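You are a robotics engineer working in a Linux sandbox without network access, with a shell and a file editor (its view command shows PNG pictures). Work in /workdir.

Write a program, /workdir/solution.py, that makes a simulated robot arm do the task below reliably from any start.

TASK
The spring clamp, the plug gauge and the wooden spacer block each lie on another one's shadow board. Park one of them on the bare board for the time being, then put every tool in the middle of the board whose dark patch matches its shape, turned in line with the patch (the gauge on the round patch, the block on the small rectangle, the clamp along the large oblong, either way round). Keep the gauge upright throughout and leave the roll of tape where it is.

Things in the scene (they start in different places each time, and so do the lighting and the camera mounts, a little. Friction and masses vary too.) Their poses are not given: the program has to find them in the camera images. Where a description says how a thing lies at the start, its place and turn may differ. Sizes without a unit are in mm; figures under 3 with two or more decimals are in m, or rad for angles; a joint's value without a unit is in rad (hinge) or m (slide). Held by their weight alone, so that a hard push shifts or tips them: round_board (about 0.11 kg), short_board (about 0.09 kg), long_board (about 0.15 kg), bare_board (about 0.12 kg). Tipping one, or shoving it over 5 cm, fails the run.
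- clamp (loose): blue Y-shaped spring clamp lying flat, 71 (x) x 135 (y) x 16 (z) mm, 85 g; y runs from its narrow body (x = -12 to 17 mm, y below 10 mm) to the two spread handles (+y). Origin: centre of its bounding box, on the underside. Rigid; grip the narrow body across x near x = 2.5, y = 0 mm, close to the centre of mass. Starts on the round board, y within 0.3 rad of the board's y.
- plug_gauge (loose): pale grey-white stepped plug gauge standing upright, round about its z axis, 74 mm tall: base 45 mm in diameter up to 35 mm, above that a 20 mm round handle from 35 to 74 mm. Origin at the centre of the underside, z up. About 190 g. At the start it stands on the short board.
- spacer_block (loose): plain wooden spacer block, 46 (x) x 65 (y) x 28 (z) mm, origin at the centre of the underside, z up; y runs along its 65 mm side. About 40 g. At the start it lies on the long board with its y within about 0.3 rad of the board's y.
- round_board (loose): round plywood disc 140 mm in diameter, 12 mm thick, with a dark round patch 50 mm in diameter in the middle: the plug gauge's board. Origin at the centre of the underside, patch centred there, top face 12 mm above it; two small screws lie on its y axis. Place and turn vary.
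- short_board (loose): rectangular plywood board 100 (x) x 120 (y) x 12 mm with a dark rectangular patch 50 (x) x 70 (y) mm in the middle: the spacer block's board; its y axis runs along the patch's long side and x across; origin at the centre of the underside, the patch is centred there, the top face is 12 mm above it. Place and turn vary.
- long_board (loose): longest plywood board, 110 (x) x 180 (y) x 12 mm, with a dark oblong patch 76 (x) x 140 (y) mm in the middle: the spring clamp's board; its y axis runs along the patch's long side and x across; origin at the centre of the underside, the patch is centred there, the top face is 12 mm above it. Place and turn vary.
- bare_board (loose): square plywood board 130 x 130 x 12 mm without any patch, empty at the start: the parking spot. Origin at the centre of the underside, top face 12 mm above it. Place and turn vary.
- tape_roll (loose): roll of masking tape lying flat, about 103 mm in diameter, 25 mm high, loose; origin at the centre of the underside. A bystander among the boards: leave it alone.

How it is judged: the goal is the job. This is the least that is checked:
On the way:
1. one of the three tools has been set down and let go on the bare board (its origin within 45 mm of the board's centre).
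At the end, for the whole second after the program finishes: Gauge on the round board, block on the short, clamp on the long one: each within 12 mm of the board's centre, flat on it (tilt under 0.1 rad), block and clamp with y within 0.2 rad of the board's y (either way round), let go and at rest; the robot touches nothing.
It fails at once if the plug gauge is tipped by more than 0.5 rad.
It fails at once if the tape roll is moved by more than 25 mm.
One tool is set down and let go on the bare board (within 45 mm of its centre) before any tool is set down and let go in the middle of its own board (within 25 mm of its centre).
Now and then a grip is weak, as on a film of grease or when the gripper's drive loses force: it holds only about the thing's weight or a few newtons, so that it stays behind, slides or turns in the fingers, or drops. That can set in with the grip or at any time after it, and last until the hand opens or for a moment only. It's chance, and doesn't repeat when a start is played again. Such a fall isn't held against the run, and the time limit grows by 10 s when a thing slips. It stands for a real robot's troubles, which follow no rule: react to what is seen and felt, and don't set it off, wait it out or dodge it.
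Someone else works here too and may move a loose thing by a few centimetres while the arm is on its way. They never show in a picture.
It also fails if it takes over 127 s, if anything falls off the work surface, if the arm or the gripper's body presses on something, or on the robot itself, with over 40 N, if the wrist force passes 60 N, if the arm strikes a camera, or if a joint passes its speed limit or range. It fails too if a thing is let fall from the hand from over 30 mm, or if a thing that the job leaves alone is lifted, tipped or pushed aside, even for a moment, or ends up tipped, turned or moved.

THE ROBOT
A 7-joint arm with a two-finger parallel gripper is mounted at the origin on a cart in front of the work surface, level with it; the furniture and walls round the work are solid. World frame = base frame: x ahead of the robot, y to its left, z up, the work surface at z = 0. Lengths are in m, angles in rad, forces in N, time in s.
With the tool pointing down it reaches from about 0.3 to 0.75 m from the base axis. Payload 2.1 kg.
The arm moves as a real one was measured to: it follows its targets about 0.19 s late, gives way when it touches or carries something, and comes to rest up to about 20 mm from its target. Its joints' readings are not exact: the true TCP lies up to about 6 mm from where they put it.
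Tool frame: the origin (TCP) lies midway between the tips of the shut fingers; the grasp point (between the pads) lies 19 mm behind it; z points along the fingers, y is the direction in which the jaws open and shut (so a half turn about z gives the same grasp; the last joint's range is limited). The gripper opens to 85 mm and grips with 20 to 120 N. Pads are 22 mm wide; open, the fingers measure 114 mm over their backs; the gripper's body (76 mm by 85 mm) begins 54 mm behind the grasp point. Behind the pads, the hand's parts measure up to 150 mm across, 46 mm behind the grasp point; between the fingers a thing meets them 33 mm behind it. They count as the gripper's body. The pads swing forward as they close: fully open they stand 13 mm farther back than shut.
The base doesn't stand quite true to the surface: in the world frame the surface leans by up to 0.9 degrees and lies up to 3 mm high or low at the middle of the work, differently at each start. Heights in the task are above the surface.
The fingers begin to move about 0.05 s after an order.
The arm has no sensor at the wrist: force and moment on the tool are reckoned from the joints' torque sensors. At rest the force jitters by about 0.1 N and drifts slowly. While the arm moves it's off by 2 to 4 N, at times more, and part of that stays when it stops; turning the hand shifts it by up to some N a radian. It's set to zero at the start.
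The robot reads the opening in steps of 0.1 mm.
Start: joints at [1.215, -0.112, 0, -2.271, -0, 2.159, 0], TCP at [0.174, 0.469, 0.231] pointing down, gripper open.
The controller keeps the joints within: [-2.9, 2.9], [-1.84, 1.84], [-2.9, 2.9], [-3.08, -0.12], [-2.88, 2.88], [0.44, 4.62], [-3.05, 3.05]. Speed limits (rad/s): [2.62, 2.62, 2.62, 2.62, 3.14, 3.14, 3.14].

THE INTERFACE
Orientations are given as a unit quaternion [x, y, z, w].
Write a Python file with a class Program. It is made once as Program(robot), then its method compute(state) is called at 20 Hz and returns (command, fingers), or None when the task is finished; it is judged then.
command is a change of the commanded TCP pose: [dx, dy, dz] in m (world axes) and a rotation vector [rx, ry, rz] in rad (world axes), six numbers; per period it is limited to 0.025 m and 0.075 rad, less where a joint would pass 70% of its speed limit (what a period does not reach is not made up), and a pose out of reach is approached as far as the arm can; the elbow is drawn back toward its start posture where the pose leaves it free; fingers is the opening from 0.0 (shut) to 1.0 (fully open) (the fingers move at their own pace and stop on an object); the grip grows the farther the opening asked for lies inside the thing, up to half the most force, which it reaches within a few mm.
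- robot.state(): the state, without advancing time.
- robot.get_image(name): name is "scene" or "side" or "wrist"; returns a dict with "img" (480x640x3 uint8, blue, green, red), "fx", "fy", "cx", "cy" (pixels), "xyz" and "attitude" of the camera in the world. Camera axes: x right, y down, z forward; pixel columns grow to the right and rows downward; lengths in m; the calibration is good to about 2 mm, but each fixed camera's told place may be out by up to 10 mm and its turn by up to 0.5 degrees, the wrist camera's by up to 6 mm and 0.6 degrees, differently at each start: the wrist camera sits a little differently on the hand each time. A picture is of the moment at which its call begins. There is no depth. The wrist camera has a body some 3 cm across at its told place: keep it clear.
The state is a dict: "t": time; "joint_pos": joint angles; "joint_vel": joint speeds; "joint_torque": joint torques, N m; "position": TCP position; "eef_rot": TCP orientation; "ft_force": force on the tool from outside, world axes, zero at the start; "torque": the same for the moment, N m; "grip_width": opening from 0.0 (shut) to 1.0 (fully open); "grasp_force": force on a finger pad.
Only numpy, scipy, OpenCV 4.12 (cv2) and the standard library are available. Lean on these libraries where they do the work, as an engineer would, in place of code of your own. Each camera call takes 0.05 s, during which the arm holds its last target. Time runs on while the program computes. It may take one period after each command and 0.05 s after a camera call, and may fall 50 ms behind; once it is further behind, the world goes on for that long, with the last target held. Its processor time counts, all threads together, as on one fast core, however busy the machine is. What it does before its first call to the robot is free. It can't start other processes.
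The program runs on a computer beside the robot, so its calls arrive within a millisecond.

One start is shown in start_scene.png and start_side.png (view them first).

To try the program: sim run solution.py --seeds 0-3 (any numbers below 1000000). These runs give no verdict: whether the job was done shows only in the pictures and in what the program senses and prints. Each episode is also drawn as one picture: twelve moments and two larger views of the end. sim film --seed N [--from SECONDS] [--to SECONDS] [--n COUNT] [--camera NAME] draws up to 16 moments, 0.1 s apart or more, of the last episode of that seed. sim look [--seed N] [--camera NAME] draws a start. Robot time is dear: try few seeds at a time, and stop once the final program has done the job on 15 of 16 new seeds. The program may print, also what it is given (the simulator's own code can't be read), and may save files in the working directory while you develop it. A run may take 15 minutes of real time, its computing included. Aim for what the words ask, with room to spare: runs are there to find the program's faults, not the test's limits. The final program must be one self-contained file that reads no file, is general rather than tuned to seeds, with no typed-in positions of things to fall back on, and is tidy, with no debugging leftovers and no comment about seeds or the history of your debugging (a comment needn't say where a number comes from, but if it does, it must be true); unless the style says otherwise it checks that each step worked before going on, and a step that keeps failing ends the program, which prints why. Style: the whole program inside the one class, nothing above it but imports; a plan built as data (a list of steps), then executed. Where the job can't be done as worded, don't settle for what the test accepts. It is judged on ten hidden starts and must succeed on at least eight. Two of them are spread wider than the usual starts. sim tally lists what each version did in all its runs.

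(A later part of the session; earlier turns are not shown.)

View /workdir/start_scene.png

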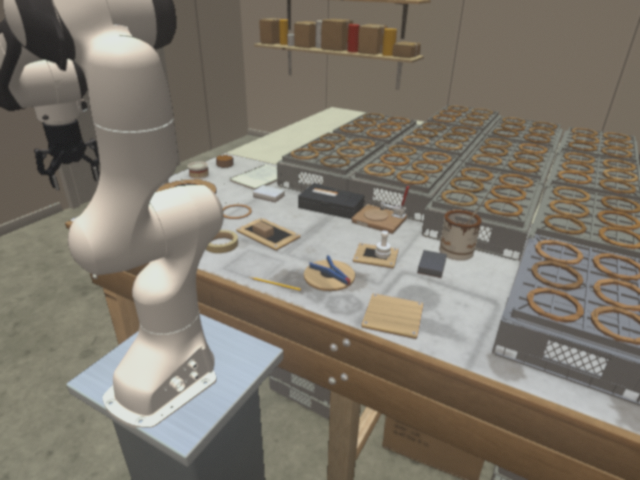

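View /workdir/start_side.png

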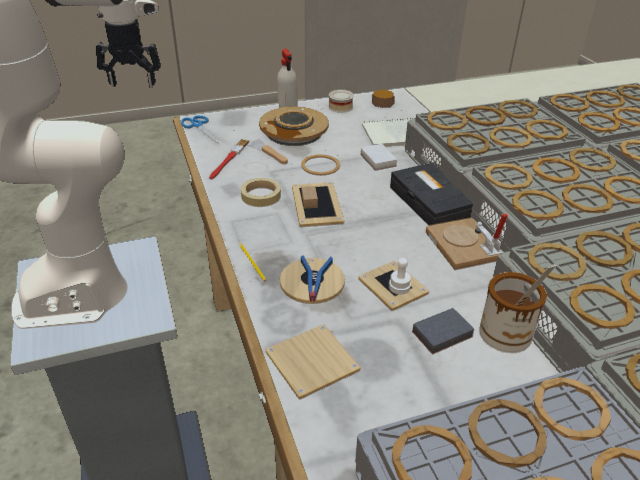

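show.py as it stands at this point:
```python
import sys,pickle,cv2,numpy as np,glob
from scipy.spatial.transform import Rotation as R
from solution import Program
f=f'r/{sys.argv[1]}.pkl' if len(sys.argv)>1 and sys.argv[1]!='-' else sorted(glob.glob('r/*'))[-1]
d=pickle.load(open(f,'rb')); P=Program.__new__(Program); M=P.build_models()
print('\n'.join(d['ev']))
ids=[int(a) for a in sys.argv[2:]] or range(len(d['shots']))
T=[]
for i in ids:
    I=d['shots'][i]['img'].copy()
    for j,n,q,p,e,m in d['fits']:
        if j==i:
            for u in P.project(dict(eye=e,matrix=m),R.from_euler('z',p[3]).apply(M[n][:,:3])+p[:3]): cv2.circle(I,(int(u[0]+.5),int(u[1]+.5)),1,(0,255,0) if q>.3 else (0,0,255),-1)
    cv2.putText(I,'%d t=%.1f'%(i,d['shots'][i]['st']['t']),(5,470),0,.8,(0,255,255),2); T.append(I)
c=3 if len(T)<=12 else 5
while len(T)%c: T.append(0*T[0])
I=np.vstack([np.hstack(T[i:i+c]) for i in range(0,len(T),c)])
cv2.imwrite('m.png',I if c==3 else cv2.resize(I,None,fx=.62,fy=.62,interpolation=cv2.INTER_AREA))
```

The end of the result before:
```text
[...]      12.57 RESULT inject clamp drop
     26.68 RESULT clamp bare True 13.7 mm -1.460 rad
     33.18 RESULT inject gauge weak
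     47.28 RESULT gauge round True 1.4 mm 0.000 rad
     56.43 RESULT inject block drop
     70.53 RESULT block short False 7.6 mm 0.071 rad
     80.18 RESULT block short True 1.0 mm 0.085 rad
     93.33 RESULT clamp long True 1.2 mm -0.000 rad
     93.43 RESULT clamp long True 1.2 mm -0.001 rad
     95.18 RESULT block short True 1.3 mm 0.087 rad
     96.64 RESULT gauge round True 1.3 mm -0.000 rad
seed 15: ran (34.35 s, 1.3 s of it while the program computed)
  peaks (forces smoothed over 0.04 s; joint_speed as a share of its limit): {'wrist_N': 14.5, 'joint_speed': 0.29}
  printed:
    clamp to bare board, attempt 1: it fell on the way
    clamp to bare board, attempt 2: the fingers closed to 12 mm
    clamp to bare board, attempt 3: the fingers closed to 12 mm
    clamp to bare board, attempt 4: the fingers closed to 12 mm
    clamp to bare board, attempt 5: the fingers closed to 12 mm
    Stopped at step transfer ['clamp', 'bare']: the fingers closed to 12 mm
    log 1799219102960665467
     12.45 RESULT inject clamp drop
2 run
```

```bash
cd /workdir; python3 show.py 1799219177522508930 | grep -v ' fit [012] ' | cut -c1-150; cp m.png m2.png; python3 show.py 1799219102960665467 3 4 5 6 7 8| tail -n +18 | head -30
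```

View /workdir/m.png

View /workdir/m2.png

```text
  7.47   fit 3 round 0.7098 [ 0.4503 -0.2342  0.0011 -0.    ]
  7.47   fit 3 clamp 0.9335 [ 0.4548 -0.236   0.0132  0.0399]
  9.28   fit 4 clamp 0.9467 [ 0.4553 -0.2352  0.0132  0.0404]
 10.97 picked clamp None [-0.0006  0.     -0.0039  1.5708] [-0.0023  0.0005  0.0001 -0.0034  0.0026 -0.0014] F 0.4008
 10.97 route [ 0.4548 -0.236 ] ([array([ 0.4516, -0.1156])], 0.04) [0.5944 0.1962]
 11.78   fit 5 clamp 0.6801 [-0.0024  0.0005 -0.0025  1.5667]
 11.78 hold clamp change [-0.0005  0.0003 -0.     -0.004 ] w 0.0261 f 58.9351
 12.57 RESULT inject clamp drop
 14.47   fit 6 clamp 0.4273 [ 0.452  -0.1215  0.0011  0.0866]
 14.47   fit 6 clamp 0.7326 [ 0.4516 -0.1242  0.0057  0.0874]
 15.98   fit 7 round 0.8351 [ 0.4505 -0.2338  0.0027 -0.    ]
 15.98   fit 7 clamp 0.7472 [ 0.4541 -0.1196  0.0076  0.084 ]
 17.88   fit 8 clamp 0.8478 [ 0.4549 -0.1152  0.0163  0.0894]
 19.48 picked clamp None [-0.0001  0.     -0.0037  1.5708] [-0.0019 -0.0001  0.0003  0.0006  0.0005 -0.0008] F -0.4765
 19.48 route [ 0.4541 -0.1196] ([array([0.5243, 0.0383])], 0.04) [0.5944 0.1962]
 20.33   fit 9 clamp 0.4218 [ 0.0029 -0.0012 -0.0007  1.5868]
 20.33 hold clamp change [ 0.0054 -0.0017  0.      0.0185] w 0.0261 f 58.8448
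 23.08   fit 10 clamp 0.4759 [ 0.004  -0.0014 -0.002   1.5892]
 23.08 hold clamp change [-0.0002  0.      0.     -0.0011] w 0.0261 f 58.8499
 23.08   fit 10 bare 0.5415 [ 0.5909  0.2055 -0.0005 -0.0079]
 23.08 set_down clamp [ 0.5922  0.2107  0.0152 -1.4868]
 25.13 release at [ 0.0019  0.0002 -0.0029 -0.003 ] F 7.1987
 26.68   fit 11 bare 0.803 [0.5915 0.2048 0.0003 1.5619]
 26.68   fit 11 clamp 0.8911 [0.5916 0.2186 0.0123 0.1017]
 26.68 RESULT clamp bare True 13.7 mm -1.460 rad
 28.83   fit 12 short 0.7817 [ 0.6162 -0.0712  0.0025  0.1284]
 28.83   fit 12 gauge 0.5949 [ 0.6255 -0.0826  0.0145 -0.    ]
 29.63   fit 13 gauge 0.5987 [ 0.6256 -0.0821  0.0145  0.    ]
 31.58 picked gauge None [ 0.0002  0.     -0.0439  1.5708] [-0.0006 -0.0003 -0.0009 -0.0061  0.0017 -0.0057] F 2.5309
 31.58 route [ 0.6255 -0.0826] ([array([ 0.4942, -0.196 ])], 0.04) [ 0.4505 -0.2338]
 32.38   fit 14 gauge 0.4445 [ 0.0013 -0.0003 -0.0459  1.5708]
 32.38 hold gauge change [ 0.0006 -0.0002 -0.     -0.    ] w 0.0168 f 58.4886
 33.18 RESULT inject gauge weak
 33.73 set_down gauge [ 0.5467 -0.148   0.0465 -1.4868]
 36.18 release at [ 0.0006 -0.0009 -0.0004  0.0002] F 0.7889
 37.78   fit 15 short 0.9458 [ 0.6162 -0.0721  0.0011  3.2712]
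 37.78   fit 15 gauge 0.4948 [ 0.5475 -0.15   -0.0023  0.    ]
 39.03   fit 16 gauge 0.5142 [ 0.5475 -0.1515 -0.0034  0.    ]
 40.88 picked gauge None [-0.0003  0.     -0.0434  1.5708] [ 0.0008  0.0004 -0.0004  0.0028 -0.0006 -0.0044] F -0.5444
 40.88 route [ 0.5475 -0.15  ] ([array([ 0.499 , -0.1919])], 0.04) [ 0.4505 -0.2338]
 41.83   fit 17 gauge 0.411 [ 0.0012 -0.0002 -0.0466  1.5708]
 41.83 hold gauge change [ 0.0008  0.0002 -0.      0.    ] w 0.0169 f 58.4194
 43.53   fit 18 gauge 0.4361 [-0.0006  0.0004 -0.0406  1.5708]
 43.53 hold gauge change [-0.0004 -0.0001  0.     -0.    ] w 0.0169 f 58.4311
 43.53   fit 18 round 0.5778 [ 0.4508 -0.2337  0.0016 -0.    ]
 43.53 set_down gauge [ 0.4507 -0.2336  0.057  -1.4868]
 45.98 release at [ 0.0001 -0.0001 -0.0033  0.0002] F -2.491
 47.28   fit 19 round 0.736 [ 0.4504 -0.2339  0.0013  0.    ]
 47.28   fit 19 gauge 0.5581 [ 0.4506 -0.2325  0.0132  0.    ]
 47.28 RESULT gauge round True 1.4 mm 0.000 rad
 49.83   fit 20 long 0.7514 [ 0.4169  0.1954 -0.0004  2.8446]
 49.83   fit 20 block 0.5861 [0.423  0.2206 0.0116 1.4718]
 50.88   fit 21 block 0.6671 [0.4219 0.2209 0.0115 1.4763]
 54.38 picked block None [-0.0002  0.     -0.0065  1.5708] [ 0.      0.0015 -0.0005  0.0095  0.0086  0.0045] F 1.7111
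 54.38 route [0.423  0.2206] ([array([0.5196, 0.0742])], 0.04) [ 0.6162 -0.0721]
 55.18   fit 22 block 0.5853 [ 0.0005  0.0007 -0.0073  1.5727]
 55.18 hold block change [ 0.0003  0.0009 -0.0002  0.0015] w 0.0346 f 12.036
 56.43 RESULT inject block drop
 59.38   fit 23 short 0.5514 [ 0.6146 -0.0708  0.0065  0.1453]
 59.38   fit 23 block 0.6246 [0.5556 0.0394 0.0029 0.8679]
 60.98   fit 24 block 0.9351 [ 0.557   0.0381 -0.0011  0.8686]
 62.93   fit 25 block 0.9294 [ 0.5567  0.0398 -0.      0.871 ]
 64.58 picked block None [-0.0018  0.     -0.0094  1.5708] [-0.0024 -0.      0.0001  0.0044  0.0026 -0.0005] F -0.9156
 64.58 route [0.557  0.0381] ([array([ 0.5858, -0.0163])], 0.04) [ 0.6146 -0.0708]
 65.53   fit 26 block 0.6146 [-0.0031  0.0007 -0.0078  1.5761]
 65.53 hold block change [-0.001   0.      0.      0.0016] w 0.0335 f 63.9116
 66.98   fit 27 block 0.46 [-0.0035 -0.0029 -0.0074  1.5756]
 66.98 hold block change [-0.0001 -0.0034  0.      0.0064] w 0.0335 f 64.0333
 66.98   fit 27 short 0.511 [ 0.6162 -0.0698  0.0019  0.1303]
 66.98 set_down block [ 0.6201 -0.072   0.0232 -1.3616]
 69.03 release at [ 0.0033  0.0013 -0.0015 -0.0048] F 2.4466
 70.53   fit 28 short 0.7987 [ 0.616  -0.0708  0.0029  0.1292]
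 70.53   fit 28 block 0.561 [ 0.623  -0.0678  0.0148  0.1999]
 70.53 RESULT block short False 7.6 mm 0.071 rad
 71.38   fit 29 short 0.6932 [ 0.6161 -0.0708  0.0034  0.1298]
 71.38   fit 29 block 0.6167 [ 0.6231 -0.0677  0.0153  0.2001]
 72.58   fit 30 block 0.4616 [ 0.6224 -0.0669  0.0153  0.2232]
 74.83 picked block None [ 0.      0.     -0.0072  1.5708] [ 0.0002 -0.     -0.0012  0.0005  0.0021  0.0006] F -0.885
 74.83 route [ 0.6231 -0.0677] ([array([ 0.6196, -0.0692])], 0.04) [ 0.6161 -0.0708]
 75.63   fit 31 block 0.5936 [-0.0003  0.0007 -0.0085  1.5751]
 75.63 hold block change [-0.0013  0.001  -0.0001 -0.0003] w 0.0335 f 61.6694
 76.38   fit 32 block 0.5385 [-0.0004  0.0007 -0.0084  1.5736]
 76.38 hold block change [ 0.0002 -0.     -0.0001  0.0024] w 0.0335 f 61.6732
 76.38   fit 32 short 0.481 [ 0.6162 -0.0696  0.0015  0.1301]
 76.38 set_down block [ 0.6155 -0.0709  0.0209 -1.3558]
 78.68 release at [ 0.0007 -0.0005  0.0015  0.0011] F 4.7113
 80.18   fit 33 short 0.7759 [ 0.616  -0.0708  0.003   0.1293]
 80.18   fit 33 block 0.4635 [ 0.6155 -0.0717  0.015   0.2142]
 80.18 RESULT block short True 1.0 mm 0.085 rad
 82.23   fit 34 bare 0.84 [ 0.5915  0.2049  0.0006 -0.0101]
 82.23   fit 34 clamp 0.9037 [0.5916 0.2189 0.0126 0.1037]
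 84.58   fit 35 clamp 0.8681 [0.591  0.2198 0.0126 0.1018]
 87.18 picked clamp None [ 0.0007  0.     -0.0039  1.5708] [-0.0017 -0.0009  0.0001 -0.0014  0.006   0.0074] F -0.4082
 87.18 route [0.5916 0.2189] ([array([0.5043, 0.2071])], 0.04) [0.4169 0.1954]
 87.93   fit 36 clamp 0.6877 [-0.001   0.0005 -0.0032  1.5608]
 87.93 hold clamp change [-0.0011  0.0004  0.     -0.0099] w 0.0262 f 58.9652
 89.63   fit 37 clamp 0.5974 [-0.0008  0.0005 -0.0033  1.5613]
 89.63 hold clamp change [ 0.0002  0.0001 -0.      0.0007] w 0.0262 f 58.9692
 89.63   fit 37 long 0.5104 [ 0.4158  0.196  -0.002   2.8416]
 89.63 set_down clamp [ 0.4153  0.1959  0.0139 -1.8615]
 91.78 release at [ 0.0002  0.0001  0.0011 -0.0009] F 6.3974
 93.33   fit 38 long 0.8858 [ 0.4159  0.1953 -0.0011  2.8402]
 93.33   fit 38 clamp 0.9335 [0.4171 0.1955 0.0109 5.9817]
 93.33 RESULT clamp long True 1.2 mm -0.000 rad
 93.43   fit 39 long 0.8952 [ 0.416   0.1954 -0.0008  2.8403]
 93.43   fit 39 clamp 0.9598 [0.4172 0.1957 0.0112 5.9813]
 93.43 RESULT clamp long True 1.2 mm -0.001 rad
 95.18   fit 40 short 0.7497 [ 0.616  -0.071   0.0024  0.1275]
 95.18   fit 40 block 0.3246 [ 0.6295 -0.0268  0.0144  1.6984]
 95.18   fit 40 block 0.3713 [ 0.615  -0.0718  0.0144  0.2147]
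 95.18 RESULT block short True 1.3 mm 0.087 rad
 96.64   fit 41 round 0.7051 [ 0.4501 -0.2341  0.0012 -0.    ]
 96.64   fit 41 gauge 0.561 [ 0.4504 -0.2328  0.0132 -0.    ]
 96.64 RESULT gauge round True 1.3 mm -0.000 rad
  7.80   fit 3 round 0.7579 [ 0.4881  0.181   0.0022 -0.    ]
  7.80   fit 3 clamp 0.8152 [0.493  0.1884 0.0142 6.1607]
  8.95   fit 4 clamp 0.8256 [0.4913 0.1888 0.0142 6.1627]
 11.05 picked clamp None [-0.0008  0.     -0.0054  4.7124] [ 0.0008 -0.0009 -0.0014 -0.0042  0.0015 -0.0057] F 6.2884
 11.05 route [0.493  0.1884] ([array([0.5801, 0.1794])], 0.04) [0.6672 0.1705]
 11.85   fit 5 clamp 0.5621 [ 0.0043  0.0001 -0.0051  4.6839]
 11.85 hold clamp change [ 0.0052  0.0001  0.     -0.0283] w 0.0259 f 58.8803
 12.45 RESULT inject clamp drop
 13.90   fit 6 bare 0.748 [0.6622 0.1918 0.0044 0.2371]
 13.90   fit 6 clamp 0.5796 [0.5798 0.1958 0.0041 6.2371]
 15.15   fit 7 round 0.8289 [0.4886 0.1814 0.0004 0.    ]
 15.15   fit 7 bare 0.7578 [0.6632 0.1923 0.0037 0.2373]
 15.15   fit 7 clamp 0.7947 [0.5787 0.1907 0.004  6.2299]
 17.10   fit 8 clamp 0.7374 [0.5776 0.1911 0.0088 6.2311]
 18.50 release at [0.5856 0.1918 0.0228 1.5192] F 5.5906
 19.80 picked clamp the fingers closed to 12 mm [ 0.0044  0.0001 -0.0054  4.684 ] [-0.0045 -0.0008  0.019   0.0002  0.0089 -0.0028] F 2.6134
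 20.05   fit 9 round 0.8421 [0.4884 0.1814 0.0004 0.    ]
 20.05   fit 9 bare 0.7724 [0.6645 0.1927 0.0035 0.2241]
 20.05   fit 9 clamp 0.7906 [0.5761 0.1912 0.0014 0.0347]
 21.50   fit 10 clamp 0.791 [0.5751 0.1912 0.0065 0.0461]
 23.00 release at [0.5789 0.1922 0.0215 1.6072] F 4.9752
 24.30 picked clamp the fingers closed to 12 mm [ 0.0044  0.0001 -0.0054  4.684 ] [-0.0047 -0.0013  0.0188 -0.0006  0.0112 -0.0017] F 1.6292
 24.55   fit 11 round 0.7673 [ 0.487   0.1825 -0.0009  0.    ]
 24.55   fit 11 bare 0.8144 [0.6643 0.1928 0.0034 0.2243]
 24.55   fit 11 clamp 0.7926 [0.5725 0.1916 0.0006 0.1019]
 25.95   fit 12 clamp 0.7453 [0.5709 0.192  0.0044 0.1171]
 27.45 release at [0.5751 0.1927 0.0209 1.6739] F 4.275
 28.80 picked clamp the fingers closed to 12 mm [ 0.0044  0.0001 -0.0054  4.684 ] [-0.0036 -0.0008  0.018  -0.0009  0.0098 -0.001 ] F 1.159
 29.05   fit 13 round 0.782 [0.4845 0.18   0.0009 0.    ]
 29.05   fit 13 bare 0.8364 [0.6642 0.1928 0.0034 0.224 ]
```

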